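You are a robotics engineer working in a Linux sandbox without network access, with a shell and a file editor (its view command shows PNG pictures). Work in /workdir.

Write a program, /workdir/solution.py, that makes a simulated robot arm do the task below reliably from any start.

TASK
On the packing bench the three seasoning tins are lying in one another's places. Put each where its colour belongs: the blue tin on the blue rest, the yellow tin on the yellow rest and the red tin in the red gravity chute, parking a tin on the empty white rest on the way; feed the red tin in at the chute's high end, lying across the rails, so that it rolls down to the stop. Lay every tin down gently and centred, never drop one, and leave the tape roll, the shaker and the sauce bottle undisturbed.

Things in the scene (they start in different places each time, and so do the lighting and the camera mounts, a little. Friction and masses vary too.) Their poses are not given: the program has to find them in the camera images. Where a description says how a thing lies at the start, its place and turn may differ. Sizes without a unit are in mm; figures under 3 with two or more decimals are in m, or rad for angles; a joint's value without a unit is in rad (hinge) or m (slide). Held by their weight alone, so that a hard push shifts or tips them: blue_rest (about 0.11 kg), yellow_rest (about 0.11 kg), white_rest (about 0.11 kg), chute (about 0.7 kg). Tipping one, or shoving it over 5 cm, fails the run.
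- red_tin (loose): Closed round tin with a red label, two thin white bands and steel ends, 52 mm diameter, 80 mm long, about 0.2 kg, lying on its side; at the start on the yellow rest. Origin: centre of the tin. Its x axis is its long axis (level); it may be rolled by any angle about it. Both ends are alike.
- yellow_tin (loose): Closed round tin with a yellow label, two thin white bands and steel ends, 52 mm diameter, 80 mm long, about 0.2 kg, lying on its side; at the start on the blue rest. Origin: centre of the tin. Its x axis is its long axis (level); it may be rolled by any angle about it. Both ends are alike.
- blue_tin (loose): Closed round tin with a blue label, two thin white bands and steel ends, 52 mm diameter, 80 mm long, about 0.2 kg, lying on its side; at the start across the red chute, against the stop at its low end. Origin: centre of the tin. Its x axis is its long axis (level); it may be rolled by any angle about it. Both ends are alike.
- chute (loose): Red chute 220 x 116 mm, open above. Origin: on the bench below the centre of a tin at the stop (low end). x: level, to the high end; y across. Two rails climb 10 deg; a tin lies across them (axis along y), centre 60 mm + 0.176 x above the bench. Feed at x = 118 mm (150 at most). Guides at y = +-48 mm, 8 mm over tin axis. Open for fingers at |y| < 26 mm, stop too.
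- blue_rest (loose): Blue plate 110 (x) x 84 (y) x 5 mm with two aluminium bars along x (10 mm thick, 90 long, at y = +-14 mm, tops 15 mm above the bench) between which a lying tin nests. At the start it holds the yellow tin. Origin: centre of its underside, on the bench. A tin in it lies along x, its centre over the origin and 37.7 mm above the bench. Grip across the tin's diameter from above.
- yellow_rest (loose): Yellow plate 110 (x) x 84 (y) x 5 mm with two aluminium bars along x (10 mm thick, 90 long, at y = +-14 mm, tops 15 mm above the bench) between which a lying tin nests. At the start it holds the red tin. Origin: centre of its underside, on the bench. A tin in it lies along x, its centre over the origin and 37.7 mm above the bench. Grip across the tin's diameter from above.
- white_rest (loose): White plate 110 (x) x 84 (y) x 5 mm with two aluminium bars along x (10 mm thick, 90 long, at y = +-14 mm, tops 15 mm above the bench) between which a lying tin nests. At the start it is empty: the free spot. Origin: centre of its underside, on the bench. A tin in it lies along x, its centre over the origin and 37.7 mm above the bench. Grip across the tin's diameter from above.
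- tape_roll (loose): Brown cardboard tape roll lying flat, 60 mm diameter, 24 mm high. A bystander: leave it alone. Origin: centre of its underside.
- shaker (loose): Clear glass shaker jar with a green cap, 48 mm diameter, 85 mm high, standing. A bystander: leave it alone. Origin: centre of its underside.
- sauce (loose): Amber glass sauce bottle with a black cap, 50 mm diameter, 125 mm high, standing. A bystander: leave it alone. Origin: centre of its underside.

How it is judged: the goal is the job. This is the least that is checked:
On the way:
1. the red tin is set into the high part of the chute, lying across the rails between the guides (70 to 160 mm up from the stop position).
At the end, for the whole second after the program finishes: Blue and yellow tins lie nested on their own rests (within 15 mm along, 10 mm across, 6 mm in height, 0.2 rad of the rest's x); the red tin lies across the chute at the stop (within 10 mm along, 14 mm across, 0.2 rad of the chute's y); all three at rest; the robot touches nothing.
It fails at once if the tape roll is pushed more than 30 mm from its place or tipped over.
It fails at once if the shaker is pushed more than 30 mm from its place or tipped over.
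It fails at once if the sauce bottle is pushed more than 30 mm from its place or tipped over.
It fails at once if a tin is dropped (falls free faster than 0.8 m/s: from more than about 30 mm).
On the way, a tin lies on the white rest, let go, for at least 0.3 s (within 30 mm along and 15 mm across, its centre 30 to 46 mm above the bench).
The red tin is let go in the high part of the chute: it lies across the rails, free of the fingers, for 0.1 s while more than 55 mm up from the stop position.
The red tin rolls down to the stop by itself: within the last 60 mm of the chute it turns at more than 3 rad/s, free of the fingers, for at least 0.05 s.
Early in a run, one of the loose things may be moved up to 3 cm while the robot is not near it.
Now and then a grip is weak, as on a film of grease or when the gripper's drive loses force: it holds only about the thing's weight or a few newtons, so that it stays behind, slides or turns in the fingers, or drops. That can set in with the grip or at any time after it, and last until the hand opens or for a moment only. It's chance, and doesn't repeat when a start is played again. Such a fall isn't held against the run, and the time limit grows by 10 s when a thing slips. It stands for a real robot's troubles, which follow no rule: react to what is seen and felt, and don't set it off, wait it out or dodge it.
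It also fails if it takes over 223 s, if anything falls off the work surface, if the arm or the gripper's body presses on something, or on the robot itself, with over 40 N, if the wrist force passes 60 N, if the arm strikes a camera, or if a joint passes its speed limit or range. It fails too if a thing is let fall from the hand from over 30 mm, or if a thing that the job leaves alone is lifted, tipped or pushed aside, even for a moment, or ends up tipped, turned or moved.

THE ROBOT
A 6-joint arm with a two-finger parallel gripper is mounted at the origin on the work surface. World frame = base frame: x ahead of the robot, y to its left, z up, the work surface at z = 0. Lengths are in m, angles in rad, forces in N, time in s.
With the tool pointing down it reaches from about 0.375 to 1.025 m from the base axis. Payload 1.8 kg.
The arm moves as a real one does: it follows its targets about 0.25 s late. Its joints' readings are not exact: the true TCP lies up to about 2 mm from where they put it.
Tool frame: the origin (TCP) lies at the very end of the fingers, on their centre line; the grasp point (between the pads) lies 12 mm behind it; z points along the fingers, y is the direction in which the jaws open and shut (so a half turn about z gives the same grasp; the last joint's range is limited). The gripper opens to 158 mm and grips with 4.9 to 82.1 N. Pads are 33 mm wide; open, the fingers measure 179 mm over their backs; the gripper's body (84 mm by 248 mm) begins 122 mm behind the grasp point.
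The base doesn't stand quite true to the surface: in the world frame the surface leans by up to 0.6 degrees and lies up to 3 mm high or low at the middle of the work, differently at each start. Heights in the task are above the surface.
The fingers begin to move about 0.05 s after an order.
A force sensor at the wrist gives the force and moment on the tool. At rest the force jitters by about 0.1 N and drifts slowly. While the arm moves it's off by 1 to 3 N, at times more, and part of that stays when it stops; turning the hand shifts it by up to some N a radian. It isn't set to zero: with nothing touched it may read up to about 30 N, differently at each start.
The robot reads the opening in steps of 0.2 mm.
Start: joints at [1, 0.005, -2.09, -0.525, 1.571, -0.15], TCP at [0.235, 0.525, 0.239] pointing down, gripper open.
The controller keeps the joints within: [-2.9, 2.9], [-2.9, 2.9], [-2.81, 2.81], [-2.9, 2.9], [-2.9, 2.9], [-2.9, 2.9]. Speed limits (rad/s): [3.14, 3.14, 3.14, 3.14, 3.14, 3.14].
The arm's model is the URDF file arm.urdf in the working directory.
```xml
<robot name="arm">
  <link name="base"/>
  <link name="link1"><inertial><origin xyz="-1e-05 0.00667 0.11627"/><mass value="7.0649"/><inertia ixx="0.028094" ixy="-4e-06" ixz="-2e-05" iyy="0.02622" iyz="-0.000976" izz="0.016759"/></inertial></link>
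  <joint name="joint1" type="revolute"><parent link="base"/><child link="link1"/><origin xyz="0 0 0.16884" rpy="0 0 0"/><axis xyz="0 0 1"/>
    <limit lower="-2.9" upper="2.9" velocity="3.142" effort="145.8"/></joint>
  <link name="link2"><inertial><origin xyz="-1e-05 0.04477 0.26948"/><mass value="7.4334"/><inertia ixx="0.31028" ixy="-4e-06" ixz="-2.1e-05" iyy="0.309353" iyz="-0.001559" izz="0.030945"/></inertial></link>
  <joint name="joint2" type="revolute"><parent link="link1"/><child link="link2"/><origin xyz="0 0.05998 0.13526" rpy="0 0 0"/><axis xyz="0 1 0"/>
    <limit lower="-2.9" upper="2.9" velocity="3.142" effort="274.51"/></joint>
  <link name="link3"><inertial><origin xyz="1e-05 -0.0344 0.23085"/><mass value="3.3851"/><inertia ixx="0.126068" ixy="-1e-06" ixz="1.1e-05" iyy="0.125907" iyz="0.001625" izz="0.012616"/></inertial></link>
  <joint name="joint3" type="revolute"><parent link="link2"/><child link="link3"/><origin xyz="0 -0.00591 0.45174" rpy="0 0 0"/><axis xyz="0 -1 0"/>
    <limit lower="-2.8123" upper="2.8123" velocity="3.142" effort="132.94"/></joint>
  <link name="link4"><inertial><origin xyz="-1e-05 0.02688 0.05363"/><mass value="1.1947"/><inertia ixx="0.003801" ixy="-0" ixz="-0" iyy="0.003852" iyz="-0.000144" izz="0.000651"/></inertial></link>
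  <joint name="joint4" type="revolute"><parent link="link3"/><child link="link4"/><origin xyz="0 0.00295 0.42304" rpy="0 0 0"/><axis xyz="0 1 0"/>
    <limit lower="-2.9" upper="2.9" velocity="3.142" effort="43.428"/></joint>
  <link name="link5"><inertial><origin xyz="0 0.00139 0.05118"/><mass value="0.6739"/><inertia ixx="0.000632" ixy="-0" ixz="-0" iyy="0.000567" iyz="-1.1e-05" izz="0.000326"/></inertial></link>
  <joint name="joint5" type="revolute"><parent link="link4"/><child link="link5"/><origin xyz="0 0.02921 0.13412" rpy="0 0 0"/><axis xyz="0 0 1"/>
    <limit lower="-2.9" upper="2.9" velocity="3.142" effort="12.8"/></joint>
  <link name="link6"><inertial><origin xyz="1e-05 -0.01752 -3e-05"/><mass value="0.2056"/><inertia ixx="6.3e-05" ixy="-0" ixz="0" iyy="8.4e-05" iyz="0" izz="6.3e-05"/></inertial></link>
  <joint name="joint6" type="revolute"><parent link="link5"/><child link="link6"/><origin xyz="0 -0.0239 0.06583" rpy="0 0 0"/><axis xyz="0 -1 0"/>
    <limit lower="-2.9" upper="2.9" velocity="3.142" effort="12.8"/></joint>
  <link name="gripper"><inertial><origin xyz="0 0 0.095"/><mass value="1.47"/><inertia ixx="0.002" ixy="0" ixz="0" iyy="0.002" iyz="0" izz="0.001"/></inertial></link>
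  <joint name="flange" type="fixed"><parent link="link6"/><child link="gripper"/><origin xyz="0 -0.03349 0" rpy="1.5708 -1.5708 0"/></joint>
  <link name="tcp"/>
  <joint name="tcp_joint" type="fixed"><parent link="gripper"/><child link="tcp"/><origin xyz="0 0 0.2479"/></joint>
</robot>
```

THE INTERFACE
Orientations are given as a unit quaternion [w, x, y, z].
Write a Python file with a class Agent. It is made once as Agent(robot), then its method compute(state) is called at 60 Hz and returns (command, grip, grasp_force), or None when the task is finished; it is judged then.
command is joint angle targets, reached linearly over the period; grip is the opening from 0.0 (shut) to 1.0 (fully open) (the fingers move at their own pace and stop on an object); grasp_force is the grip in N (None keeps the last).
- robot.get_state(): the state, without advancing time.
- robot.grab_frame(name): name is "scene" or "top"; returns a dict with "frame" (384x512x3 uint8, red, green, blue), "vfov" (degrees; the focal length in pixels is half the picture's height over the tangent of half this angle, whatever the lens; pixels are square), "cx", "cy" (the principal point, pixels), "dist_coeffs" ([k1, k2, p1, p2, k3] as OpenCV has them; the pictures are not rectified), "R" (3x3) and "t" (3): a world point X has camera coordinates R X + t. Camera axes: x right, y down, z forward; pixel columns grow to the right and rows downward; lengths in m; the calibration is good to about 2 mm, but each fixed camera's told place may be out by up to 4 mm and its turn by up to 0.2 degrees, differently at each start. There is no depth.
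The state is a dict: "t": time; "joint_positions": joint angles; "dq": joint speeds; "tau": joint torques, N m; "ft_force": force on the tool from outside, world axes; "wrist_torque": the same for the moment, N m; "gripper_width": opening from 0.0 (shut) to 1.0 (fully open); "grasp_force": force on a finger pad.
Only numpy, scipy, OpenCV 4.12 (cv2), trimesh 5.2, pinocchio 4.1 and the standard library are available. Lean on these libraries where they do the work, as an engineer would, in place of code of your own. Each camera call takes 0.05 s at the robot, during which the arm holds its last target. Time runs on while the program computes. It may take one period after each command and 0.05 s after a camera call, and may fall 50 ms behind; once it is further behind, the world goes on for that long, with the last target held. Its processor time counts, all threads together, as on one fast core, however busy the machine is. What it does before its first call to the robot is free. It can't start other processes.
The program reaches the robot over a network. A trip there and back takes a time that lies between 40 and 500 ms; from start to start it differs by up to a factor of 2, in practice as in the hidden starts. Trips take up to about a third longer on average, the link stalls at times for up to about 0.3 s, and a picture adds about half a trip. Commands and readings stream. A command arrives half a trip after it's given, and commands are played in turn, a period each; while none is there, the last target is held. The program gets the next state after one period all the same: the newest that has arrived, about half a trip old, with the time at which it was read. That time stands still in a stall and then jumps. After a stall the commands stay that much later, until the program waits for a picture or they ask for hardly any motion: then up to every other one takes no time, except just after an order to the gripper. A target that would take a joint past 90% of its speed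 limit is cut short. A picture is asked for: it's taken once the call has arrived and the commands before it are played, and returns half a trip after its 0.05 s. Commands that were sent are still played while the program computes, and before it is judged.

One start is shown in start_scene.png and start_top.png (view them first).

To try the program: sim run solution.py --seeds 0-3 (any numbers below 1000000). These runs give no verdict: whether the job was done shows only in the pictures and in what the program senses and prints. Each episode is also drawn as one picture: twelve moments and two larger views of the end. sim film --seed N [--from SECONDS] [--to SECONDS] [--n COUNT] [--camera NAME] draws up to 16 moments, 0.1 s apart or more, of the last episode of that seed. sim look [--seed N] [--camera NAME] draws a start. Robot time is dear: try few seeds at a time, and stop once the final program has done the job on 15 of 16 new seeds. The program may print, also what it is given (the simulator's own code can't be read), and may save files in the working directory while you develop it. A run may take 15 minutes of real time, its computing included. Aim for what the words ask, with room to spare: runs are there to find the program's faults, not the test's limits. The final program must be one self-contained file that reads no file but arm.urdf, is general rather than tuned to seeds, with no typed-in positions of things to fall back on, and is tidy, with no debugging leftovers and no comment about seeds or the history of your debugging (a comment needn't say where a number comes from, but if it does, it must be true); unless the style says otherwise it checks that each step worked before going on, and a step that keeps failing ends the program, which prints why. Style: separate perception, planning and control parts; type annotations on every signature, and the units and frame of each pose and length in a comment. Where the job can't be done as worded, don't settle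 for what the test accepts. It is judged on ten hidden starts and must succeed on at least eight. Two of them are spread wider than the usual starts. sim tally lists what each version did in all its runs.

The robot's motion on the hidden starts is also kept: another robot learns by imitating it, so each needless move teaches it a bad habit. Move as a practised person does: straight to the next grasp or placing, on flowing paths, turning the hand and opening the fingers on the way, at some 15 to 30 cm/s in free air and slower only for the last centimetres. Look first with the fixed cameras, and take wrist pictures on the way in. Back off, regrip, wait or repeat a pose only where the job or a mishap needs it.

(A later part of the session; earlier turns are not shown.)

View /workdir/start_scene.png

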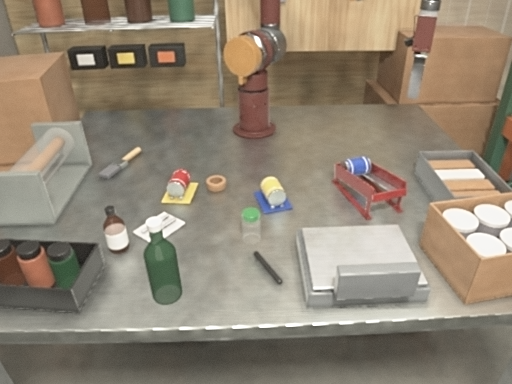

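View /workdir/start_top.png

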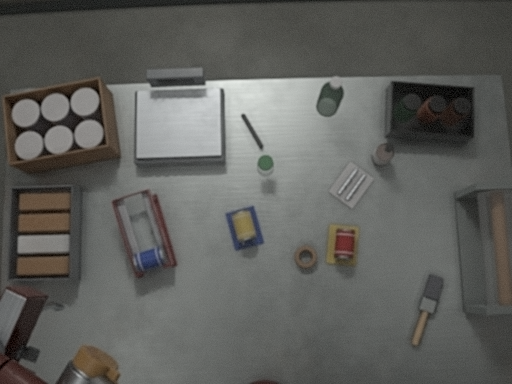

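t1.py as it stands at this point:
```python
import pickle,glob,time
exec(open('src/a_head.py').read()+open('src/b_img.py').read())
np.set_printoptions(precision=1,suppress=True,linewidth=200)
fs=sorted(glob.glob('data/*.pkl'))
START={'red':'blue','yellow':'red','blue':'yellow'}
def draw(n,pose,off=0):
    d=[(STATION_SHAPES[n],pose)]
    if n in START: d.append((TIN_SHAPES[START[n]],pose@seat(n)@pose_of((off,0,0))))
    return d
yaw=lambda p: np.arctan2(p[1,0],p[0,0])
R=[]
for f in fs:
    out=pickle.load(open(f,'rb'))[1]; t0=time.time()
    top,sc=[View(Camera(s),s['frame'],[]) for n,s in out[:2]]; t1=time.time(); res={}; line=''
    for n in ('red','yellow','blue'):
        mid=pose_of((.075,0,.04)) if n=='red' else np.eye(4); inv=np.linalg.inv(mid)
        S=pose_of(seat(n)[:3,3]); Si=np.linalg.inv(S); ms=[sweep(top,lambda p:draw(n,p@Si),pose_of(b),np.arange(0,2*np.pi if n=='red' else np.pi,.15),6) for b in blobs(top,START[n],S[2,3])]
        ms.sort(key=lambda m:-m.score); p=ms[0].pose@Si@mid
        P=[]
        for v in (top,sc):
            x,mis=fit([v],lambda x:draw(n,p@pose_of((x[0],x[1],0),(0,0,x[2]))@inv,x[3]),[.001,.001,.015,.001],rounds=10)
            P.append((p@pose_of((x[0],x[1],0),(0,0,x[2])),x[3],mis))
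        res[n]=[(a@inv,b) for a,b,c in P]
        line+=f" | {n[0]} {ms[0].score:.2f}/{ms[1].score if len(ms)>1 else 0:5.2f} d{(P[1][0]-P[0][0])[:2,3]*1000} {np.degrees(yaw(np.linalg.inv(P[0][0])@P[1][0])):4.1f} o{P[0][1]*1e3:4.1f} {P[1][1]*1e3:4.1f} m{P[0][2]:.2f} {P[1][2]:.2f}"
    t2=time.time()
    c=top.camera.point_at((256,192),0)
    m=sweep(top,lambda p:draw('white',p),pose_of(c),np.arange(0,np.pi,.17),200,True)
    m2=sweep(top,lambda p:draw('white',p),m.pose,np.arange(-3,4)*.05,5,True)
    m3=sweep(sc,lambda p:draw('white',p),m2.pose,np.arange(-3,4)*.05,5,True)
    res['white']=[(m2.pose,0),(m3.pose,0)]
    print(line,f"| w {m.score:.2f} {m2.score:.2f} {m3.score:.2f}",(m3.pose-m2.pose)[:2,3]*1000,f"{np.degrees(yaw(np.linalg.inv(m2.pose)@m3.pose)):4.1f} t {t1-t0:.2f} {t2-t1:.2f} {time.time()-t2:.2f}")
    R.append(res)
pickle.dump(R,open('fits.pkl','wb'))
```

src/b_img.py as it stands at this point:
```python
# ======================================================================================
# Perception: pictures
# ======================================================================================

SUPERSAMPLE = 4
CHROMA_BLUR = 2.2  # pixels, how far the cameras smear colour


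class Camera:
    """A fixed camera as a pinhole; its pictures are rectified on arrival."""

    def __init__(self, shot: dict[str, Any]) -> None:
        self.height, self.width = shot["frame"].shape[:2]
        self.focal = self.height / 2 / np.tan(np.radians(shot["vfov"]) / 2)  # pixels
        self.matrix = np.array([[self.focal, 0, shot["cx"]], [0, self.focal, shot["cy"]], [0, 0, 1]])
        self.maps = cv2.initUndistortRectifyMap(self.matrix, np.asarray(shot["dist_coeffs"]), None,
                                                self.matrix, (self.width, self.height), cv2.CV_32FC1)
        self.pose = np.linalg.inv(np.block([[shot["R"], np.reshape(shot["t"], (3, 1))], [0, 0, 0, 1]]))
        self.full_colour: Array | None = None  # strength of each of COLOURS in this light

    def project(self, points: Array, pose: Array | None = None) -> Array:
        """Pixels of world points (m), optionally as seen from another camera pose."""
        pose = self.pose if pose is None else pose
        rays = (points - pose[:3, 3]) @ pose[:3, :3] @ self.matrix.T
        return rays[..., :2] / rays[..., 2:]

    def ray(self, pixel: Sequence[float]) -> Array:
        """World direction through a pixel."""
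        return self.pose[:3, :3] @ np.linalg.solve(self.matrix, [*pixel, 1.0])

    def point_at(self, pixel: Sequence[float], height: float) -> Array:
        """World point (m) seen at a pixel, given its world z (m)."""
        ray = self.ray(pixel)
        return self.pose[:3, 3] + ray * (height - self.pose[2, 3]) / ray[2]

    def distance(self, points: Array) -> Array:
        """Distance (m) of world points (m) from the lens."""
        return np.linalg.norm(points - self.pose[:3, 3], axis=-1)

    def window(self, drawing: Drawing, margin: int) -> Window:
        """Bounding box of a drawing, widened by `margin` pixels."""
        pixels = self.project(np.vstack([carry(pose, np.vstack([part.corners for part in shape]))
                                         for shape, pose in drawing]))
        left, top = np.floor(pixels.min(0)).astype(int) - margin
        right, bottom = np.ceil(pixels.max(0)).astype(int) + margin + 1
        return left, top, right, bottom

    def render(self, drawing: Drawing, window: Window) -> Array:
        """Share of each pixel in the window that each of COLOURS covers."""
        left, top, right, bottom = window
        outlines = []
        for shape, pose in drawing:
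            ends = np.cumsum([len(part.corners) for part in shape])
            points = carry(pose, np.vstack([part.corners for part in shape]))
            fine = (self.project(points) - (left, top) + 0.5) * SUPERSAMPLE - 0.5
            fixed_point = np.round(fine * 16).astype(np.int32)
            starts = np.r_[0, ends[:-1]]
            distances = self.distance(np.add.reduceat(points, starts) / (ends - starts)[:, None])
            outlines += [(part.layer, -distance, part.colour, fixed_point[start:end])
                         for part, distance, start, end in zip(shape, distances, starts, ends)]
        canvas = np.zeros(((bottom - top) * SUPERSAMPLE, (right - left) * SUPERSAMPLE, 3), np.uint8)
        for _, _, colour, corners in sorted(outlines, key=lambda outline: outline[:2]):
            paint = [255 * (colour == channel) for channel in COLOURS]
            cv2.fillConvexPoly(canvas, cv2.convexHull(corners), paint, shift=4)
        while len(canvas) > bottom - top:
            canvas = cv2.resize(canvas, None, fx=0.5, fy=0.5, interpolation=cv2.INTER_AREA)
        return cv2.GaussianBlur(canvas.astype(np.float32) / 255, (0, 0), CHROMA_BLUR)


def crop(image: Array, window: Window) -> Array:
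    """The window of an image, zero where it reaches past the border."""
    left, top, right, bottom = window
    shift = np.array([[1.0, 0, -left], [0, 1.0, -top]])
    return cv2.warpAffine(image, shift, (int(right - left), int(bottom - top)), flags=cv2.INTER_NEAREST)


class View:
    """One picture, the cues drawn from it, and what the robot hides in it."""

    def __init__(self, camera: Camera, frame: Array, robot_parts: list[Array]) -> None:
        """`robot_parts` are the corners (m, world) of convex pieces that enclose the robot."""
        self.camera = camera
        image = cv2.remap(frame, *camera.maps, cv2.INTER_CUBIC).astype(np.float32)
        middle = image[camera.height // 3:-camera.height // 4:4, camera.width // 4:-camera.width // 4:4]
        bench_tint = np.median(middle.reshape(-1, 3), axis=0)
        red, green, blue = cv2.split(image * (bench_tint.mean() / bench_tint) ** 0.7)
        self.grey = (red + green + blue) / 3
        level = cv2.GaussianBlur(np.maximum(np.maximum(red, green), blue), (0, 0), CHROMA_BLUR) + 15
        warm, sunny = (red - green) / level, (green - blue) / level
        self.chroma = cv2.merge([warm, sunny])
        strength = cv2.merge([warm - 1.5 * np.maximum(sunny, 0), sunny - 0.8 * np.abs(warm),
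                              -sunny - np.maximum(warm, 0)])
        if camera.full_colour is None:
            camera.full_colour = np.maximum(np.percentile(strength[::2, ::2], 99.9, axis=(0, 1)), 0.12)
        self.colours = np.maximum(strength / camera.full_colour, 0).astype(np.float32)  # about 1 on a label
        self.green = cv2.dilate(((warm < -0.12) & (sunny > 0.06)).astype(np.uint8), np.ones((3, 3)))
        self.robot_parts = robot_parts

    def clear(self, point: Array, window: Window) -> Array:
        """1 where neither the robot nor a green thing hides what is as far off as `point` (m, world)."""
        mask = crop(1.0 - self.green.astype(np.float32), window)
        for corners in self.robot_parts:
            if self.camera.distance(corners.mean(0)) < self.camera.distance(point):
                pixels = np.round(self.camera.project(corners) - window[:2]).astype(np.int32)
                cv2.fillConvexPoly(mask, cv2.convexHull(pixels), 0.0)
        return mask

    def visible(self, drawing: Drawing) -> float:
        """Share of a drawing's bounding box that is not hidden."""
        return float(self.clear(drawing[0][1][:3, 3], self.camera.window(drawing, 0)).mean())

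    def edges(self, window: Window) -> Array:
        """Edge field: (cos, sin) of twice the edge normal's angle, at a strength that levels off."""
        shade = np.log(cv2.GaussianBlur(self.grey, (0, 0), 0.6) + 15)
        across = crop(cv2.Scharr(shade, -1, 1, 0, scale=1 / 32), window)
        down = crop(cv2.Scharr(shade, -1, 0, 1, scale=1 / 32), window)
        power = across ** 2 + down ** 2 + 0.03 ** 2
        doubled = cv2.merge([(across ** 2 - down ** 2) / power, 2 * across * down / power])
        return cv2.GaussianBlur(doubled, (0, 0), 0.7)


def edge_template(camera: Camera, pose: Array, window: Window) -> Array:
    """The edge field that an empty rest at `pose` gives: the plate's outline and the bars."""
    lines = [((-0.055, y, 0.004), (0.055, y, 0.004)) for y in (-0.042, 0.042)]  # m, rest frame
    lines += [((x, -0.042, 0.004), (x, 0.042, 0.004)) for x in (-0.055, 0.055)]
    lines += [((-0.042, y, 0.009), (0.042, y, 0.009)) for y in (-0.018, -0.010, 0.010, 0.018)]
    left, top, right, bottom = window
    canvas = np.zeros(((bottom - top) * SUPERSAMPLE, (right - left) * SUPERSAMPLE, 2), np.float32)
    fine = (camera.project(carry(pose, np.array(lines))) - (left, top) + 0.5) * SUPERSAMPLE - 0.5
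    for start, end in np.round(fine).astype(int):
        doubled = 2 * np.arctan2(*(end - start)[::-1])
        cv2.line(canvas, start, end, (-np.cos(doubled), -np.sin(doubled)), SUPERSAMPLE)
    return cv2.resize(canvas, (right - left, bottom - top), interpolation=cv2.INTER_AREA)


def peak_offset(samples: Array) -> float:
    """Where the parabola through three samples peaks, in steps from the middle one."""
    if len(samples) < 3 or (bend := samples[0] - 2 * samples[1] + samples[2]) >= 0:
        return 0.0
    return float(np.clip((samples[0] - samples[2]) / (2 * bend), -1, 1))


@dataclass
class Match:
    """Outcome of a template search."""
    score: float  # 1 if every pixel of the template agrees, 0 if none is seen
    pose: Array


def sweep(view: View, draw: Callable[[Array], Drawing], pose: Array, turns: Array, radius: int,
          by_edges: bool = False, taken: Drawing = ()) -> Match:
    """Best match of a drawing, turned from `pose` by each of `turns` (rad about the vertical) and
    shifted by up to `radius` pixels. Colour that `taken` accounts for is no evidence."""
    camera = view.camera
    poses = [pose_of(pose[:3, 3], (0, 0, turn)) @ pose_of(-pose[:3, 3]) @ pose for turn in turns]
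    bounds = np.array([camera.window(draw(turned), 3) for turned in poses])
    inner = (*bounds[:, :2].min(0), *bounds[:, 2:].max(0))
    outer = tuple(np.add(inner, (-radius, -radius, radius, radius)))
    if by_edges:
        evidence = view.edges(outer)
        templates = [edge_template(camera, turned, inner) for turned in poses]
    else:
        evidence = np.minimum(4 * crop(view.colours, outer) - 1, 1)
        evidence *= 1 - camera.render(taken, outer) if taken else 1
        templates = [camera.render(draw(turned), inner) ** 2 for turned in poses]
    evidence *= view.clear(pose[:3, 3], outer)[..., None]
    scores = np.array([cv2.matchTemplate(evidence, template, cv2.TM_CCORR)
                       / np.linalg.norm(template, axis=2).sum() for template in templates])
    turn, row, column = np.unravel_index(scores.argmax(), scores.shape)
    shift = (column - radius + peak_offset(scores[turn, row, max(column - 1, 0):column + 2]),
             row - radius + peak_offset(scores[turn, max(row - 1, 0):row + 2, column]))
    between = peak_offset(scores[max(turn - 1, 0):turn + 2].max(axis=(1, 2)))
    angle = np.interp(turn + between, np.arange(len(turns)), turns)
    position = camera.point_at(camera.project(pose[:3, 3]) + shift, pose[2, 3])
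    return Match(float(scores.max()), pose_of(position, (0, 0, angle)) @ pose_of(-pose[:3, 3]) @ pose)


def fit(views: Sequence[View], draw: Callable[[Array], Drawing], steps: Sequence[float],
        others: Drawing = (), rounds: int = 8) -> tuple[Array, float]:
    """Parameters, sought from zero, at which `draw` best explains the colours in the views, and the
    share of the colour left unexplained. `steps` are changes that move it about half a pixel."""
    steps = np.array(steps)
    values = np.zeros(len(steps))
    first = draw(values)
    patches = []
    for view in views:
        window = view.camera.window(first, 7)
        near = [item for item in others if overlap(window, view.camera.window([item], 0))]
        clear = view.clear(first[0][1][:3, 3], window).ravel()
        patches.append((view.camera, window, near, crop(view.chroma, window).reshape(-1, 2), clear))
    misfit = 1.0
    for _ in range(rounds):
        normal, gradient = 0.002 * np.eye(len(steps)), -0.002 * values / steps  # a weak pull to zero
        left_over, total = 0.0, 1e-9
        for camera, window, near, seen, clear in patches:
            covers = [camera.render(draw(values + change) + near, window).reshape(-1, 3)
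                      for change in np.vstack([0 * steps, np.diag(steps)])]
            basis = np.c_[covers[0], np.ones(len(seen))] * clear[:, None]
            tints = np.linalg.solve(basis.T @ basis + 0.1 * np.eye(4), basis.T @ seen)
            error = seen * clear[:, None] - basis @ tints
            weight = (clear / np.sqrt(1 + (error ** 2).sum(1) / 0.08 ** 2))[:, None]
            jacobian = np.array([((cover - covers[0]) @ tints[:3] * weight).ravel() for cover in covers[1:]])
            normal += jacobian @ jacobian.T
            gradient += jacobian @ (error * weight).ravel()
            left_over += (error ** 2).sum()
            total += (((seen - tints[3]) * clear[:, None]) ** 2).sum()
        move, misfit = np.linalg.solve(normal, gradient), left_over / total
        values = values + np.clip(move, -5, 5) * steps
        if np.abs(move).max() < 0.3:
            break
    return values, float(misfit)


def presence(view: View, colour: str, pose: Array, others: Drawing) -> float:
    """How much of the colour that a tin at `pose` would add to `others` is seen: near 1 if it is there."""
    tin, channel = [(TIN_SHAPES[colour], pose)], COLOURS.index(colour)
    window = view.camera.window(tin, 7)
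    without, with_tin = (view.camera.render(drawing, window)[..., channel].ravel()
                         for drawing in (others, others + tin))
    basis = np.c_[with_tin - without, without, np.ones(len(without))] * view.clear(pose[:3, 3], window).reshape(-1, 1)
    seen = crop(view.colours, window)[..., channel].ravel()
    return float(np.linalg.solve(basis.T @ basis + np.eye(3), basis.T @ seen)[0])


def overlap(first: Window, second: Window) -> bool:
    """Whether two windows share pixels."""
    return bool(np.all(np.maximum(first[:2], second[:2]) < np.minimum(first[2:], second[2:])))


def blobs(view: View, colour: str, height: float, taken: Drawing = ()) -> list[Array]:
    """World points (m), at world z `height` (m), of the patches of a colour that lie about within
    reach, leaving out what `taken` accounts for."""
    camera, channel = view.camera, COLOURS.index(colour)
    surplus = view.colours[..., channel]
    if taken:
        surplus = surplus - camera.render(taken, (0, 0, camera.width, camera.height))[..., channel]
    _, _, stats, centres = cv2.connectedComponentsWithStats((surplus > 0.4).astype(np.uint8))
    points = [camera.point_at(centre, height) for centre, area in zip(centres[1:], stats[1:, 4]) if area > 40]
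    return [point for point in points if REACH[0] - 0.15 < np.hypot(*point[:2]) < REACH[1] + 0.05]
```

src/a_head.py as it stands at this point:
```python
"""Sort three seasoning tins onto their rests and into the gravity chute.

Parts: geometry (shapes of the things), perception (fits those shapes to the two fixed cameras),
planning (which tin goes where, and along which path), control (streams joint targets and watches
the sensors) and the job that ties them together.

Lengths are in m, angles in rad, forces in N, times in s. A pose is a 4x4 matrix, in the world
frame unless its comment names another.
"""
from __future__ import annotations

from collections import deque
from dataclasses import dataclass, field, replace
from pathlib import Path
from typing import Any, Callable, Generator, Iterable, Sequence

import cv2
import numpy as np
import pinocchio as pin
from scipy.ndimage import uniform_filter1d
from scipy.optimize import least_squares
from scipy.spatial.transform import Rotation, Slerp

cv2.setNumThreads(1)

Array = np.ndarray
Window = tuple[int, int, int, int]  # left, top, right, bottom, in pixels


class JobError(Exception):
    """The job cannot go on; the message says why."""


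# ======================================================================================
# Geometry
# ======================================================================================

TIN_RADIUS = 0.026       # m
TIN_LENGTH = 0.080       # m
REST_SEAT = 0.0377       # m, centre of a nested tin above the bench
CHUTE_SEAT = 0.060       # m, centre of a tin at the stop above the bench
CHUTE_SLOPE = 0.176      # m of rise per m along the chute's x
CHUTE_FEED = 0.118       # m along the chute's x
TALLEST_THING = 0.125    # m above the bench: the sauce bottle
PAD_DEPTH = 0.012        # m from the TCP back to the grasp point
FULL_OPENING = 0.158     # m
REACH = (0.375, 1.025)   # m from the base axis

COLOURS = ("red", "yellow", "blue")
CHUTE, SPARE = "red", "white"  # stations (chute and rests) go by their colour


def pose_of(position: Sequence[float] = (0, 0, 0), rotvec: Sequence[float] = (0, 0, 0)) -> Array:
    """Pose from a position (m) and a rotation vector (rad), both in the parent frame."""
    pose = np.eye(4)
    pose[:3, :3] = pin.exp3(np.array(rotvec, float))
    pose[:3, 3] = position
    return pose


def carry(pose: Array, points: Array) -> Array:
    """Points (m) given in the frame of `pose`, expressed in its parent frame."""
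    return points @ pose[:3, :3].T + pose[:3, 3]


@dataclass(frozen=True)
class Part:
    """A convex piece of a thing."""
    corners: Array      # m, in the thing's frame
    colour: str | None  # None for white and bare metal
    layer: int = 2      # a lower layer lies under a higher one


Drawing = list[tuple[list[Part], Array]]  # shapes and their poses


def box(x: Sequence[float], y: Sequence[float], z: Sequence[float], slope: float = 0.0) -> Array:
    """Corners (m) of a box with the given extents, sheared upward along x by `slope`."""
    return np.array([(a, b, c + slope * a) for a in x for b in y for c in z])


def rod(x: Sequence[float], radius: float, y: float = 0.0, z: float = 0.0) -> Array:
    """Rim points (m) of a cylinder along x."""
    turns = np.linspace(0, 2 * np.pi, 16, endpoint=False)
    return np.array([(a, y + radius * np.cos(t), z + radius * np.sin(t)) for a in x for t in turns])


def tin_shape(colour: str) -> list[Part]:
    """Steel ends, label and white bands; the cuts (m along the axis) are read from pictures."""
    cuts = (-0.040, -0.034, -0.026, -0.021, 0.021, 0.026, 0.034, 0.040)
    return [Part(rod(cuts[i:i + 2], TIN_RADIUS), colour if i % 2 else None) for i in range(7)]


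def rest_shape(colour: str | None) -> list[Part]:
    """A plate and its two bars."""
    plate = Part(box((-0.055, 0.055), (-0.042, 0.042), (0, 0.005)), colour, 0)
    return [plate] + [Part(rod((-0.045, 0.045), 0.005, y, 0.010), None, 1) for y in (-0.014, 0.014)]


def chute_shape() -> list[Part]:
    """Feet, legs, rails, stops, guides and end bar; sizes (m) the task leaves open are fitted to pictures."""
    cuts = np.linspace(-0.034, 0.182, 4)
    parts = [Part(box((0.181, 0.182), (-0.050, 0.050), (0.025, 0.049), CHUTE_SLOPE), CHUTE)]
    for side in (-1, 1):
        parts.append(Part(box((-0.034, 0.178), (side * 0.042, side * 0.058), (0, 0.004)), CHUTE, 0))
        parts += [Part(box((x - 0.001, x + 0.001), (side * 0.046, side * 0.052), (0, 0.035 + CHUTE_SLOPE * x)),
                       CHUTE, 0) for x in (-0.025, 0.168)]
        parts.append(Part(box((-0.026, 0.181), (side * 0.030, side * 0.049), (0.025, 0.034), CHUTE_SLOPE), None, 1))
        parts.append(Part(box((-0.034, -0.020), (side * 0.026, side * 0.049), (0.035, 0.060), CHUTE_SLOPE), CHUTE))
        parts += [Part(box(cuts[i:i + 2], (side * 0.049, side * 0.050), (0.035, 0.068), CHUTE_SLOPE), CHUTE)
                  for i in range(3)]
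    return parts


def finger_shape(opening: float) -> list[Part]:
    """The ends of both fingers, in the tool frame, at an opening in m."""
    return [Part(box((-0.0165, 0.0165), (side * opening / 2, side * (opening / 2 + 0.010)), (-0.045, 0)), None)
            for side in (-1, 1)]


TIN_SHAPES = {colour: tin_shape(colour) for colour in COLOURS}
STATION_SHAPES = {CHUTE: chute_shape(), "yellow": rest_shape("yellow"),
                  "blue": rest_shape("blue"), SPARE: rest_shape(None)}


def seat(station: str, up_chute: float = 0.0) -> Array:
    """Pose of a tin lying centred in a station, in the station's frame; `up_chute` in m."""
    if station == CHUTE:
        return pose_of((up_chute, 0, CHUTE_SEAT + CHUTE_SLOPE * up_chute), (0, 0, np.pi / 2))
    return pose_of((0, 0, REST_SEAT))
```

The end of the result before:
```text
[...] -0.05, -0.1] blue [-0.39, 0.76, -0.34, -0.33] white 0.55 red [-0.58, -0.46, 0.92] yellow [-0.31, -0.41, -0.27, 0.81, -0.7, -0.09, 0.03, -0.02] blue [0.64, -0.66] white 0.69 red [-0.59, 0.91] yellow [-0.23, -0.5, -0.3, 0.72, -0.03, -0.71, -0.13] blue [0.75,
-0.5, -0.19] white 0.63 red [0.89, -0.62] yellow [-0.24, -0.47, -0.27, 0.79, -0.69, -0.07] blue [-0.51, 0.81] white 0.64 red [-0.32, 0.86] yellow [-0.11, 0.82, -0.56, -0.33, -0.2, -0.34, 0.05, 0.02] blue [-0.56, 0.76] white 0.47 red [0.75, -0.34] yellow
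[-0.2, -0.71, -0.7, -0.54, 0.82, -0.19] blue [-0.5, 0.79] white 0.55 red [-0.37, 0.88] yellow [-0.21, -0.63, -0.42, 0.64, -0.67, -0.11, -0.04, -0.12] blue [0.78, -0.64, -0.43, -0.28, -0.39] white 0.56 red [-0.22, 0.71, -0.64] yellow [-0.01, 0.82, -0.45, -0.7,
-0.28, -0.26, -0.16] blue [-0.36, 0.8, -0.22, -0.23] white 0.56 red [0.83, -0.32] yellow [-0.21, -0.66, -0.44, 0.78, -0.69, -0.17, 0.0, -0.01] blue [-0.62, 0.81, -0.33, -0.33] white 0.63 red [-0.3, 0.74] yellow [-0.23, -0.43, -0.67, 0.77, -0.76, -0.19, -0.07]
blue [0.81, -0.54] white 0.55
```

```bash
cd /workdir; cat > src/d_plan.py <<'E'
# ======================================================================================
# Planning
# ======================================================================================

RATE = 60.0                         # Hz
CLEARANCE = TALLEST_THING + 0.025   # m above the bench, for the lowest point of hand and load
CORNER = 0.070                      # m before and after a corner over which a path bends
CRUISE_SPEED = 0.28                 # m/s
ACCELERATION = 0.8                  # m/s^2
TURN_LEVER = 0.20                   # m of path that one rad of turning counts for
GRASP_DEPTH = PAD_DEPTH + 0.002     # m from the tin's axis down to the TCP
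FINGER_GAP = 0.012                  # m between each open finger and the tin
HALF_TURN = pose_of(rotvec=(0, 0, np.pi))
UPSIDE_DOWN = pose_of(rotvec=(np.pi, 0, 0))


@dataclass(frozen=True)
class Move:
    """Take a tin to a station."""
    colour: str
    station: str


@dataclass(frozen=True)
class Grasp:
    """A way to take a tin."""
    hand: Array   # TCP pose
    width: float  # m between the pads when they hold it


def next_move(world: World, fed: bool) -> Move | None:
    """The next transfer, or None when all is in place; `fed` says that the red tin was fed in."""
    def settled(colour: str) -> bool:
        tin = world.tins[colour]
        return tin.station == colour and abs(tin.offset) < 0.011 and (fed or colour != CHUTE)

    waiting = sorted((colour for colour in COLOURS if not settled(colour)),
                     key=lambda colour: (world.tins[colour].station is not None, world.tins[colour].station != CHUTE))
    if not waiting:
        return None
    for colour in waiting:
        if world.tin_in(colour) in (None, colour):
            return Move(colour, colour)
        if world.tins[colour].station is None:
            break
    return Move(waiting[0], free_rest(world))


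def free_rest(world: World) -> str:
    """An empty rest, the white one if possible."""
    for name in (SPARE, "yellow", "blue"):
        if world.tin_in(name) is None:
            return name
    raise JobError("no rest is free to park a tin on")


def grasps(world: World, colour: str) -> list[Grasp]:
    """Ways to take a tin, the best first."""
    tin, pose = world.tins[colour], world.tin_pose(colour)
    reach_in = UPSIDE_DOWN @ pose_of((0, 0, GRASP_DEPTH))
    if tin.station == CHUTE:  # the fingers must pass through the middle of the stop
        return [Grasp(world.stations[CHUTE] @ seat(CHUTE) @ reach_in, 2 * TIN_RADIUS)]
    if tin.station:
        return [Grasp(pose @ reach_in, 2 * TIN_RADIUS)]
    reach_in = UPSIDE_DOWN @ pose_of((0, 0, PAD_DEPTH - 0.002))
    centre, axis = pose[:3, 3], pose[:3, 0]
    if abs(axis[2]) > 0.8:  # standing: take it at a slant, so that the opposite slant lays it down
        heading = np.arctan2(centre[1], centre[0])
        options = [Grasp(pose_of(centre, (0, 0, heading + turn)) @ pose_of(rotvec=(0, -np.pi / 4, 0)) @ reach_in,
                         2 * TIN_RADIUS) for turn in (0, 0.8, -0.8)]
    else:
        lying = pose_of(centre, (0, 0, np.arctan2(axis[1], axis[0]))) @ pose_of(rotvec=(0, -np.arcsin(axis[2]), 0))
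        options = [Grasp(lying @ reach_in, 2 * TIN_RADIUS), Grasp(slid(lying, 0, 0, np.pi / 2) @ reach_in, TIN_LENGTH)]
        options += [Grasp(slid(lying, along) @ reach_in, 2 * TIN_RADIUS) for along in (-0.02, 0.02)]
    return sorted(options, key=lambda grasp: obstructed(grasp, world.things(but_tin=colour)))


def obstructed(grasp: Grasp, things: Drawing) -> bool:
    """Whether the open fingers of a grasp would meet a part of the things."""
    fingers = [part.corners for part in finger_shape(grasp.width + 2 * FINGER_GAP)]
    samples = carry(grasp.hand, np.vstack([
        np.stack(np.meshgrid(*np.linspace(corners.min(0), corners.max(0), 12).T), -1).reshape(-1, 3)
        for corners in fingers]))
    for shape, pose in things:
        local = carry(np.linalg.inv(pose), samples)
        for part in shape:
            if np.all((local > part.corners.min(0) - 0.002) & (local < part.corners.max(0) + 0.002), axis=1).any():
                return True
    return False


def hold_of(hand: Array, tin: Array, width: float) -> Array:
    """Pose of a tin in the tool frame once the jaws have closed on it and squared it up. The tin's
    z is chosen to point back toward the wrist."""
    local = np.linalg.inv(hand) @ tin
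    axis = np.array([0.0, 1, 0]) if width == TIN_LENGTH else local[:3, 0] * (1, 0, 1)
    axis /= np.linalg.norm(axis)
    side = np.cross((0, 0, -1), axis)
    side /= np.linalg.norm(side)
    hold = pose_of(local[:3, 3] * (1, 0, 1))
    hold[:3, :3] = np.c_[axis, side, np.cross(axis, side)]
    return hold


def easiest(options: Iterable[Array], hand: Array, wrist: float) -> Array:
    """The hand pose that takes the least turning from `hand` and keeps the last joint, now at
    `wrist` (rad), inside its range."""
    def cost(pose: Array) -> float:
        turn = pin.log3(pose[:3, :3] @ hand[:3, :3].T)
        swing = np.arctan2(pose[1, 3], pose[0, 3]) - np.arctan2(hand[1, 3], hand[0, 3])
        return float(np.linalg.norm(turn) + 10 * (abs(wrist + swing - turn[2]) > 2.6))

    return min(options, key=cost)


def raised(pose: Array, height: float) -> Array:
    """A pose moved straight up by `height` (m)."""
    return pose_of((0, 0, height)) @ pose


def route(start: Array, goal: Array, level: float) -> Array:
    """Points (m, world) about 1 mm apart: up to the world z `level` (m), across and down, with
    rounded corners. A goal right above or below the start is reached directly."""
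    first, last = start[:3, 3], goal[:3, 3]
    corners = [first]
    if np.linalg.norm((last - first)[:2]) > 0.02:
        corners += [np.r_[end[:2], level] for end in (first, last) if end[2] < level - 0.003]
    corners.append(last)
    points, along = [first], np.linspace(0, 1, 40)[:, None]
    for index in range(1, len(corners) - 1):
        corner, legs = corners[index], []
        for other in (index - 1, index + 1):
            length = np.linalg.norm(corners[other] - corner)
            room = length if other in (0, len(corners) - 1) else length / 2
            legs.append(corner + (corners[other] - corner) * min(CORNER, room) / length)
        points.extend((1 - along) ** 2 * legs[0] + 2 * along * (1 - along) * corner + along ** 2 * legs[1])
    points = np.array(points + [last])
    travelled = np.r_[0, np.cumsum(np.linalg.norm(np.diff(points, axis=0), axis=1))]
    even = np.linspace(0, travelled[-1], int(travelled[-1] * 1000) + 20)
    return np.column_stack([np.interp(even, travelled, coordinate) for coordinate in points.T])


def trajectory(start: Array, goal: Array, level: float, speed_limit: Callable[[Array], Array] | None = None) -> Array:
    """TCP poses, one per period, along the route; the hand turns while it travels across.
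    `speed_limit` maps the distance still to go (m) to a speed (m/s)."""
    points = route(start, goal, level)
    steps = np.diff(points, axis=0)
    lengths = np.linalg.norm(steps, axis=1)
    level_steps = np.linalg.norm(steps[:, :2], axis=1)
    turning = np.r_[0, np.cumsum((level_steps if level_steps.sum() > 0.02 else lengths) + 1e-9)]
    turning /= turning[-1]
    turning = turning ** 2 * (3 - 2 * turning)
    angle = np.linalg.norm(pin.log3(start[:3, :3].T @ goal[:3, :3]))
    effort = np.hypot(lengths, TURN_LEVER * angle * np.diff(turning)) + 1e-9
    speeds = np.full(len(points), CRUISE_SPEED)
    if speed_limit:
        speeds = np.minimum(speeds, speed_limit(np.r_[np.cumsum(lengths[::-1])[::-1], 0]))
    speeds[[0, -1]] = 0
    for index in range(1, len(speeds)):
        speeds[index] = min(speeds[index], np.sqrt(speeds[index - 1] ** 2 + 2 * ACCELERATION * effort[index - 1]))
    for index in range(len(speeds) - 2, -1, -1):
        speeds[index] = min(speeds[index], np.sqrt(speeds[index + 1] ** 2 + 2 * ACCELERATION * effort[index]))
    times = np.r_[0, np.cumsum(2 * effort / (speeds[1:] + speeds[:-1]))]
    ticks = np.arange(-3, times[-1] * RATE + 5) / RATE
    samples = np.column_stack([np.interp(ticks, times, values) for values in (*points.T, turning)])
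    samples = uniform_filter1d(samples, 9, axis=0, mode="nearest")
    poses = np.tile(np.eye(4), (len(ticks), 1, 1))
    poses[:, :3, 3] = samples[:, :3]
    poses[:, :3, :3] = Slerp([0, 1], Rotation.from_matrix([start[:3, :3], goal[:3, :3]]))(
        np.clip(samples[:, 3], 0, 1)).as_matrix()
    return poses


def lookout(hand: Array, level: float) -> Array:
    """A hand pose, above the world z `level` (m), from which the arm no longer hides from the top
    camera what lies under `hand`."""
    bearing = np.arctan2(hand[1, 3], hand[0, 3])
    swing = 0.75 if bearing < 0.3 else -0.75
    pose = pose_of(rotvec=(0, 0, swing)) @ hand
    pose[:3, 3] = (0.45 * np.cos(bearing + swing), 0.45 * np.sin(bearing + swing), level + 0.06)
    return pose


E
cat > src/e_ctl.py <<'E'
# ======================================================================================
# Control
# ======================================================================================

LEAD = 0.10          # s by which joint targets run ahead, against the arm's lag
HOLD_FORCE = 30.0    # N, while carrying
SOFT_FORCE = 10.0    # N, while setting down, so that the tin gives in the fingers
FINGER_SPEED = 0.15  # m/s of opening

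Command = tuple[Array, float, float]
Steps = Generator[Command, None, Any]


class Arm:
    """Kinematics, and the stream of joint and gripper targets."""

    def __init__(self, state: dict[str, Any]) -> None:
        beside = Path(globals().get("__file__", ".")).with_name("arm.urdf") if "__file__" in globals() else Path("arm.urdf")
        self.model = pin.buildModelFromUrdf(str(beside if beside.exists() else "arm.urdf"))
        self.data = self.model.createData()
        self.tcp = self.model.getFrameId("tcp")
        self.state = state
        self.forces: deque[Array] = deque([np.array(state["ft_force"])], maxlen=50)  # N, world axes
        self.joints = np.array(state["joint_positions"])  # rad, the last target
        self.target = self.forward(self.joints)            # TCP pose of that target
        self.opening = self.wanted_opening = FULL_OPENING  # m, ordered now and in the end
        self.grip_force = HOLD_FORCE

    def sense(self, state: dict[str, Any]) -> None:
        """Take in the newest state."""
        if state["t"] > self.state["t"]:
            self.forces.append(np.array(state["ft_force"]))
        self.state = state

    @property
    def hand(self) -> Array:
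        """Measured TCP pose."""
        return self.forward(np.asarray(self.state["joint_positions"]))

    @property
    def width(self) -> float:
        """Measured opening (m)."""
        return self.state["gripper_width"] * FULL_OPENING

    def push(self) -> Array:
        """Force (N, world axes) that has come onto the tool lately."""
        forces = np.array(self.forces)
        return forces[-2:].mean(0) - np.median(forces, axis=0)

    def forward(self, joints: Array) -> Array:
        """TCP pose at the joint angles (rad)."""
        pin.framesForwardKinematics(self.model, self.data, joints)
        return self.data.oMf[self.tcp].homogeneous

    def inverse(self, pose: Array) -> Array:
        """Joint angles (rad) near the last target that put the TCP at a pose."""
        joints = self.joints
        for _ in range(3):
            now = self.forward(joints)
            error = np.r_[pose[:3, 3] - now[:3, 3], pin.log3(pose[:3, :3] @ now[:3, :3].T)]
            jacobian = pin.computeFrameJacobian(self.model, self.data, joints, self.tcp, pin.LOCAL_WORLD_ALIGNED)
            joints = joints + np.linalg.solve(jacobian.T @ jacobian + 1e-5 * np.eye(6), jacobian.T @ error)
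        if (np.abs(joints) > self.model.upperPositionLimit - 0.05).any() or np.abs(joints - self.joints).max() > 2.8 / RATE:
            raise JobError(f"the arm cannot follow its path at {np.round(pose[:3, 3], 3)}")
        return joints

    def hull(self) -> list[Array]:
        """Corners (m, world) of convex pieces that enclose the arm and the hand."""
        hand = self.hand
        axles = [self.data.oMi[joint].translation.copy() for joint in range(2, 7)] + [carry(hand, np.array([0, 0, -0.25]))]
        ball = np.array([(x, y, z) for x in (-1, 0, 1) for y in (-1, 0, 1) for z in (-1, 0, 1) if x or y or z])
        ball = ball / np.linalg.norm(ball, axis=1, keepdims=True)
        pieces = [np.vstack([near + radius * ball, far + radius * ball])
                  for near, far, radius in zip(axles, axles[1:], (0.08, 0.06, 0.05, 0.05, 0.05))]
        pieces += [axles[1] + 0.11 * ball, axles[2] + 0.085 * ball]
        pieces.append(carry(hand, box((-0.047, 0.047), (-0.129, 0.129), (-0.25, -0.125))))
        for side in (-1, 1):
            pieces.append(carry(hand, box((-0.018, 0.018), (side * self.width / 2, side * (self.width / 2 + 0.02)), (-0.13, -0.045))))
        return pieces

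    def step(self, pose: Array | None = None) -> Command:
        """One period's command, toward a TCP pose or holding still."""
        before = self.joints
        if pose is not None:
            self.joints, self.target = self.inverse(pose), pose
        self.opening += float(np.clip(self.wanted_opening - self.opening, -FINGER_SPEED / RATE, FINGER_SPEED / RATE))
        return self.joints + (self.joints - before) * LEAD * RATE, self.opening / FULL_OPENING, self.grip_force

    def wait(self, seconds: float, until: Callable[[], bool] = lambda: False) -> Steps:
        """Hold still for a time at most; returns whether the condition came true."""
        for _ in range(round(seconds * RATE)):
            if until():
                return True
            yield self.step()
        return until()

    def follow(self, poses: Array, stop: Callable[[], bool] = lambda: False) -> Steps:
        """Stream TCP poses; returns whether `stop` cut them short."""
        for pose in poses:
            if stop():
                return True
            yield self.step(pose)
        return False

    def work_fingers(self, opening: float) -> Steps:
        """Order the fingers to an opening (m) at an even pace."""
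        self.wanted_opening = opening
        yield from self.wait(2.0, lambda: abs(self.opening - opening) < 1e-6)


E
cat > src/f_job.py <<'E'
# ======================================================================================
# The job
# ======================================================================================

HOVER = 0.095        # m above a grasp or placing, where a last look is taken
UNSETTLED_TIME = 12  # s from the start during which things may still be moved
MAX_MISHAPS = 6


class Mishap(Exception):
    """A step did not work, but may be tried again."""


class Job:
    """Looks, decides and acts until the tins are sorted."""

    def __init__(self, robot: Any, arm: Arm) -> None:
        self.robot, self.arm = robot, arm
        self.cameras: dict[str, Camera] = {}
        self.world = World(self.picture("top"), self.picture("scene"))
        self.fed = False                                 # the red tin was let go at the feed
        self.blocked = dict.fromkeys(COLOURS, 0)         # grasps of a loose tin that met something

    @property
    def level(self) -> float:
        """World z (m) of the empty hand's TCP while it travels."""
        return self.world.bench[2, 3] + CLEARANCE

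    def run(self) -> Steps:
        mishaps = 0
        while True:
            for colour in COLOURS:
                if self.world.tin_pose(colour) is None:
                    yield from self.seek(colour)
            move = next_move(self.world, self.fed)
            if move is None:
                if (yield from self.finish()):
                    return
                continue
            try:
                yield from self.transfer(move)
            except Mishap as mishap:
                mishaps += 1
                print(f"{self.arm.state['t']:.1f} s, {move.colour} tin: {mishap}")
                if mishaps > MAX_MISHAPS:
                    raise JobError(f"too many failed steps, the last: {mishap}") from None

    def picture(self, name: str) -> View:
        """Take a picture; the arm stands still meanwhile."""
        shot = self.robot.grab_frame(name)
        self.arm.sense(self.robot.get_state())
        if name not in self.cameras:
            self.cameras[name] = Camera(shot)
        DBG['frames'].append((name, shot, self.arm.state)); print(f"DBG picture {name} t={self.arm.state['t']:.2f}")
        return View(self.cameras[name], shot["frame"], self.arm.hull())

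    def look_ahead(self, station: str | None, busy: str | None) -> None:
        """While the fingers work at the station `busy`, check the next station and the tins put
        down before, from above unless the arm is in the way."""
        world, top = self.world, self.cameras["top"]
        hidden = station and hidden_share(top, self.arm.hull(self.arm.joints), world.drawing(station)) > 0.25
        view = self.picture("scene" if hidden and station in world.in_side_view else "top")
        unchecked = {tin.station for tin in world.tins.values() if not tin.confirmed}
        for name in ({station} | unchecked) - {busy, None}:
            world.update(view, name)

    def transfer(self, move: Move) -> Steps:
        """Pick a tin up and put it down."""
        options = grasps(self.world, move.colour)
        index = self.blocked[move.colour] % len(options)
        if options[index].width == TIN_LENGTH and move.station == CHUTE:  # held by its ends it won't fit the guides
            move = Move(move.colour, free_rest(self.world))
        hold = yield from self.pick(move, index)
        yield from self.place(move, hold, options[index].width)

    def pick(self, move: Move, index: int) -> Steps:
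        """Take a tin with the grasp numbered `index`; returns its pose in the tool frame."""
        arm, world, colour = self.arm, self.world, move.colour
        source = world.tins[colour].station

        def aim() -> Array:
            hand = grasps(world, colour)[index].hand
            return easiest((hand, hand @ HALF_TURN), arm.target, arm.joints[5])

        width = grasps(world, colour)[index].width
        arm.wanted_opening, arm.grip_force = width + 2 * FINGER_GAP, HOLD_FORCE
        if source and arm.state["t"] < UNSETTLED_TIME:
            yield from arm.follow(trajectory(arm.target, raised(aim(), HOVER), self.level))
            world.update(self.picture("scene"), source)
            if world.tin_pose(colour) is None:
                raise Mishap("it is no longer in its place")
        hand = aim()
        approach = (lambda left: 0.03 + 3.5 * left) if source else (lambda left: 0.02 + 3.5 * np.maximum(left - 0.05, 0))

        def bumped() -> bool:
            return gap(arm.hand, hand) < HOVER and np.linalg.norm(arm.push()) > 8

        if (yield from arm.follow(trajectory(arm.target, hand, self.level, approach), bumped)):
            yield from arm.follow(trajectory(arm.target, raised(hand, HOVER), self.level))
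            self.blocked[colour] += 1
            world.tins[colour] = Tin()
            raise Mishap("the fingers met something on the way in")
        yield from arm.wait(0.1)
        yield from arm.work_fingers(width - 0.012)
        arm.opening = arm.wanted_opening = 0.0
        yield arm.step()
        hold = hold_of(hand, world.tin_pose(colour), width)
        self.look_ahead(move.station, source)
        world.tins[colour] = Tin()
        self.fed &= colour != CHUTE
        gripped = yield from arm.wait(1.0, lambda: abs(arm.width - width) < 0.004 and arm.state["grasp_force"] > HOLD_FORCE / 2)
        print(f"DBG grip t={arm.state['t']:.2f} w={arm.width*1000:.1f} f={arm.state['grasp_force']:.1f} push={arm.push()}")
        if not gripped:
            yield from self.let_go(width)
            yield from self.recheck(colour, source)
            raise Mishap("the fingers did not get a firm hold")
        self.blocked[colour] = 0
        self.source = source
        return hold

    def place(self, move: Move, hold: Array, width: float) -> Steps:
        """Carry the held tin, whose pose in the tool frame is `hold`, to a station and lay it down."""
        arm, world, colour = self.arm, self.world, move.colour
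        level = self.level + TIN_RADIUS - GRASP_DEPTH

        def aim() -> Array:
            spot = world.stations[move.station] @ seat(move.station, CHUTE_FEED)
            return easiest([spot @ turn @ np.linalg.inv(hold) for turn in (np.eye(4), HALF_TURN)], arm.target, arm.joints[5])

        def lost() -> bool:
            return arm.width < width - 0.012

        if move.station == CHUTE or arm.state["t"] < UNSETTLED_TIME:
            yield from arm.follow(trajectory(arm.target, raised(aim(), HOVER), level), lost)
            yield from arm.wait(0.1, lost)
            if not lost():
                view = self.picture("scene")
                hand = arm.hand
                hold = np.linalg.inv(hand) @ world.held_pose(view, colour, hand, hand @ hold)
                world.update(view, move.station)
        hand = aim()
        landed = yield from self.set_down(hand, level, lost)
        if lost():
            yield from self.let_go(width)
            yield from self.recheck(colour, self.source)
            raise Mishap("it slipped out of the fingers")
        if not landed:
            raise JobError(f"the {colour} tin finds no support in the {move.station} station")
        yield from arm.work_fingers(width + 2 * FINGER_GAP)
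        world.tins[colour] = Tin(move.station, confirmed=False)
        self.fed |= colour == move.station == CHUTE
        following = next_move(world, self.fed)
        self.look_ahead(following and world.tins[following.colour].station, move.station)
        if not (yield from arm.wait(1.0, lambda: arm.width > width + FINGER_GAP)):
            raise JobError("the fingers do not open")

    def set_down(self, hand: Array, level: float, lost: Callable[[], bool]) -> Steps:
        """Go to the hand pose and creep on until the tin is borne; returns whether it is."""
        arm = self.arm
        overrun = 0.010  # m past the expected height at which to give up

        def stop() -> bool:
            if gap(arm.target, hand) < 0.015:
                arm.grip_force = SOFT_FORCE
            return lost() or (gap(arm.hand, hand) < 0.05 and arm.push()[2] > 2.5)

        poses = trajectory(arm.target, raised(hand, -overrun), level, lambda left: 0.005 + 3.5 * np.maximum(left - overrun - 0.001, 0))
        touched = (yield from arm.follow(poses, stop)) or (yield from arm.wait(0.8, stop))
        print(f"DBG down t={arm.state['t']:.2f} touched={touched} dz meas {(arm.hand-hand)[2,3]*1000:.1f} cmd {(arm.target-hand)[2,3]*1000:.1f} push {arm.push()}")
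        return touched

    def let_go(self, width: float) -> Steps:
        """Open the fingers from a grasp of `width` (m)."""
        arm = self.arm
        arm.opening = min(arm.width, width)
        yield from arm.work_fingers(width + 2 * FINGER_GAP)

    def recheck(self, colour: str, source: str | None) -> Steps:
        """After a failed grip, see whether the tin has stayed in the station it was taken from."""
        yield from ()

    def seek(self, colour: str) -> Steps:
        """Move the arm out of the top view and find a tin once it has come to rest."""
        arm, world = self.arm, self.world
        for _ in range(3):
            yield from arm.follow(trajectory(arm.target, lookout(arm.target, self.level), self.level))
            yield from arm.wait(0.2)
            before = None
            for _ in range(8):
                top, scene = self.picture("top"), self.picture("scene")
                for name in world.stations:
                    world.update(top, name)
                world.tins[colour] = tin = world.find_tin(top, scene, colour)
                now = world.tin_pose(colour)
                if now is None:
                    break
                if tin.station or (before is not None and gap(now, before) < 0.003):
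                    return
                before = now
        raise JobError(f"the {colour} tin is nowhere to be seen")

    def finish(self) -> Steps:
        """Lift the hand clear and check the result; returns whether all is in place."""
        arm, world = self.arm, self.world
        if arm.target[2, 3] < self.level:
            yield from arm.follow(trajectory(arm.target, raised(arm.target, self.level - arm.target[2, 3]), self.level))
        view = self.picture("scene")
        for name in COLOURS:
            world.update(view, name)
        return all(tin.station == colour for colour, tin in world.tins.items()) and next_move(world, self.fed) is None


class Agent:
    """Runs the job one period at a time."""

    def __init__(self, robot: Any) -> None:
        self.robot = robot
        self.arm: Arm | None = None
        self.steps = self.work()

    def work(self) -> Steps:
        try:
            yield from Job(self.robot, self.arm).run()
        except JobError as error:
            print(f"Stopped: {error}")

    def compute(self, state: dict[str, Any]) -> Command | None:
        self.arm = self.arm or Arm(state)
        self.arm.sense(state)
        command = next(self.steps, None)
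        DBG['log'].append((state, command)); command is None and DBG_save()
        return command
E
python - <<'E'
s=open('src/e_ctl.py').read()
s=s.replace('''    def hull(self) -> list[Array]:
        """Corners (m, world) of convex pieces that enclose the arm and the hand."""
        hand = self.hand
''','''    def hull(self, joints: Array) -> list[Array]:
        """Corners (m, world) of convex pieces that enclose the arm and the hand at the joint angles (rad)."""
        hand = self.forward(joints)
''')
s=s.replace('''        beside = Path(globals().get("__file__", ".")).with_name("arm.urdf") if "__file__" in globals() else Path("arm.urdf")
        self.model = pin.buildModelFromUrdf(str(beside if beside.exists() else "arm.urdf"))
''','''        self.model = pin.buildModelFromUrdf("arm.urdf")
''')
open('src/e_ctl.py','w').write(s)
s=open('src/f_job.py').read()
s=s.replace('self.arm.hull())','self.arm.hull(self.arm.joints))')
s=s.replace('hidden_share(top, self.arm.hull(self.arm.joints), world.drawing(station)) > 0.25','top.visible(world.drawing(station), self.arm.hull(self.arm.joints)) < 0.75')
open('src/f_job.py','w').write(s)
s=open('src/b_img.py').read()
a=s.index("        mask = crop(1.0 - self.green"); b=s.index("    def visible(")
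s=s[:a]+"        return crop(1.0 - self.green.astype(np.float32), window) * self.camera.unhidden(point, window, self.robot_parts)\n\n"+s[b:]
s=s.replace('''    def render(self''','''    def unhidden(self, point: Array, window: Window, pieces: list[Array]) -> Array:
        """0 in the window where a convex piece (corners in m, world) is nearer than `point` (m, world), else 1."""
        mask = np.ones((window[3] - window[1], window[2] - window[0]), np.float32)
        for corners in pieces:
            if self.distance(corners.mean(0)) < self.distance(point):
                pixels = np.round(self.project(corners) - window[:2]).astype(np.int32)
                cv2.fillConvexPoly(mask, cv2.convexHull(pixels), 0.0)
        return mask

    def visible(self, drawing: Drawing, pieces: list[Array]) -> float:
        """Share of a drawing's bounding box that the convex pieces (corners in m, world) leave in sight."""
        return float(self.unhidden(drawing[0][1][:3, 3], self.window(drawing, 0), pieces).mean())

    def render(self''')
open('src/b_img.py','w').write(s)
s=open('src/a_head.py').read().replace("from pathlib import Path\n","").replace("dataclass, field, replace","dataclass")
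open('src/a_head.py','w').write(s)
E
cat > build.sh <<'E'
cat src/a_head.py src/b_img.py src/c_world.py src/d_plan.py src/e_ctl.py src/f_job.py > dev.py
grep -v DBG dev.py > solution.py
cat >> dev.py <<'F'
import pickle, os
np.set_printoptions(precision=1,suppress=True,linewidth=200)
DBG={'frames':[],'log':[]}
def DBG_save():
    import time
    n=f'logs/r{time.time_ns()//10**6%10**9}.pkl'; pickle.dump(DBG,open(n,'wb')); print('log',n)
F
E
mkdir -p logs; sh build.sh; sim run dev.py --seeds 0
```

```text
seed 0: ran (47.81 s, 1.17 s of it while the program computed)
  peaks (forces smoothed over 0.04 s; joint_speed as a share of its limit): {'wrist_N': 18.24, 'joint_speed': 0.47}
  printed:
    DBG picture top t=0.49
    DBG picture scene t=1.18
    DBG find red [-0.24, 0.77]
    DBG find yellow [-0.67, -0.44, 0.84, -0.0, -0.0, -0.0]
    DBG find blue [0.83, -0.64]
    DBG find white 0.54
    DBG align [ True  True  True  True] [-4.5 -0.7 -4.  -1.  -4.3 -0.4 -4.  -0. ] [1.5 3.3 0.4] 1.5266774371190754
    DBG picture scene t=4.61
    DBG update red top=False score 0.89 shift [-6.3  2.1] moved=False
    DBG   blue presence 1.03 offset 0.2
    DBG picture top t=6.88
    DBG update white top=True score 0.58 shift [ 0.1 -0. ] moved=False
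    DBG   refined [ 0.1 -0. ]
    DBG grip t=6.88 w=51.6 f=30.0 push=[-0.3  0.3  1.3]
    DBG picture scene t=11.36
    DBG held blue [ 6.5  0.1 21.9] misfit 0.36
    DBG update white top=False score 0.69 shift [-0.3  0.3] moved=False
    DBG down t=13.88 touched=True dz meas -0.4 cmd -4.5 push [0.  0.6 2.5]
    DBG picture top t=15.22
    DBG update yellow top=True score 0.85 shift [-0.  -0.4] moved=False
    DBG   refined [-0.   0.1]
    DBG   red presence 1.17 offset 0.2
    DBG picture top t=19.30
    DBG update red top=True score 0.62 shift [-3.   0.6] moved=False
    DBG   refined [-2.8  0.3]
    DBG update white top=True score 0.94 shift [ 1.2 -3.3] moved=False
    DBG   refined [-1.2 -1.6]
    DBG   blue presence 1.17 offset -3.5
    DBG grip t=19.30 w=51.6 f=30.0 push=[-0.5 -0.7  1.6]
    DBG picture scene t=22.15
    DBG held red [  0.2  -2.3 -24.9] misfit 0.19
    DBG update red top=False score 0.85 shift [-6.8  2.6] moved=False
    DBG down t=24.01 touched=True dz meas 5.4 cmd -0.4 push [-2.6 -0.9  4.9]
    DBG picture top t=25.43
    DBG update blue top=True score 0.83 shift [-0.   0.2] moved=False
    DBG   refined [ 0.2 -0.1]
    DBG   yellow presence 1.14 offset -2.4
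    DBG picture scene t=29.77
    DBG update red top=False score 0.92 shift [-4.   4.8] moved=False
    DBG   red presence 1.52 offset 0.0
    DBG grip t=29.77 w=51.6 f=30.0 push=[-0.   0.5  0.8]
    DBG down t=33.58 touched=True dz meas 0.3 cmd -3.4 push [-0.7  0.1  2.5]
    DBG picture top t=34.89
    DBG update red top=True score 0.77 shift [1.8 2.3] moved=False
    DBG   refined [1.8 2.9]
    DBG   red presence 1.20 offset -0.4
    DBG update white top=True score 0.94 shift [-0.  -0.2] moved=False
    DBG   refined [0.1 0.1]
    DBG   blue presence 1.17 offset -3.6
    DBG picture top t=39.08
    DBG update yellow top=True score 0.98 shift [4.6 0.7] moved=False
    DBG   refined [4.3 0.7]
    DBG   yellow presence 1.17 offset 2.1
    DBG update blue top=True score 0.93 shift [-1.2  1.3] moved=False
    DBG   refined [-0.9  1.1]
    DBG grip t=39.08 w=51.6 f=30.0 push=[-0.6  1.1  0.6]
    DBG down t=43.21 touched=True dz meas 1.3 cmd -2.8 push [-0.3 -0.5  2.5]
    DBG picture top t=44.45
    DBG picture scene t=46.23
    DBG update red top=False score 0.92 shift [-5.7  2.2] moved=False
    DBG   red presence 1.53 offset -0.4
    DBG update yellow top=False score 0.94 shift [-1.2  1. ] moved=False
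    DBG   yellow presence 1.05 offset 2.1
    DBG update blue top=False score 0.93 shift [1.5 0.7] moved=False
    DBG   blue presence 1.06 offset 0.0
    log logs/r219025193.pkl
seed 0 drawn, picture: /workdir/pics/film_26_0.png
1 run
```

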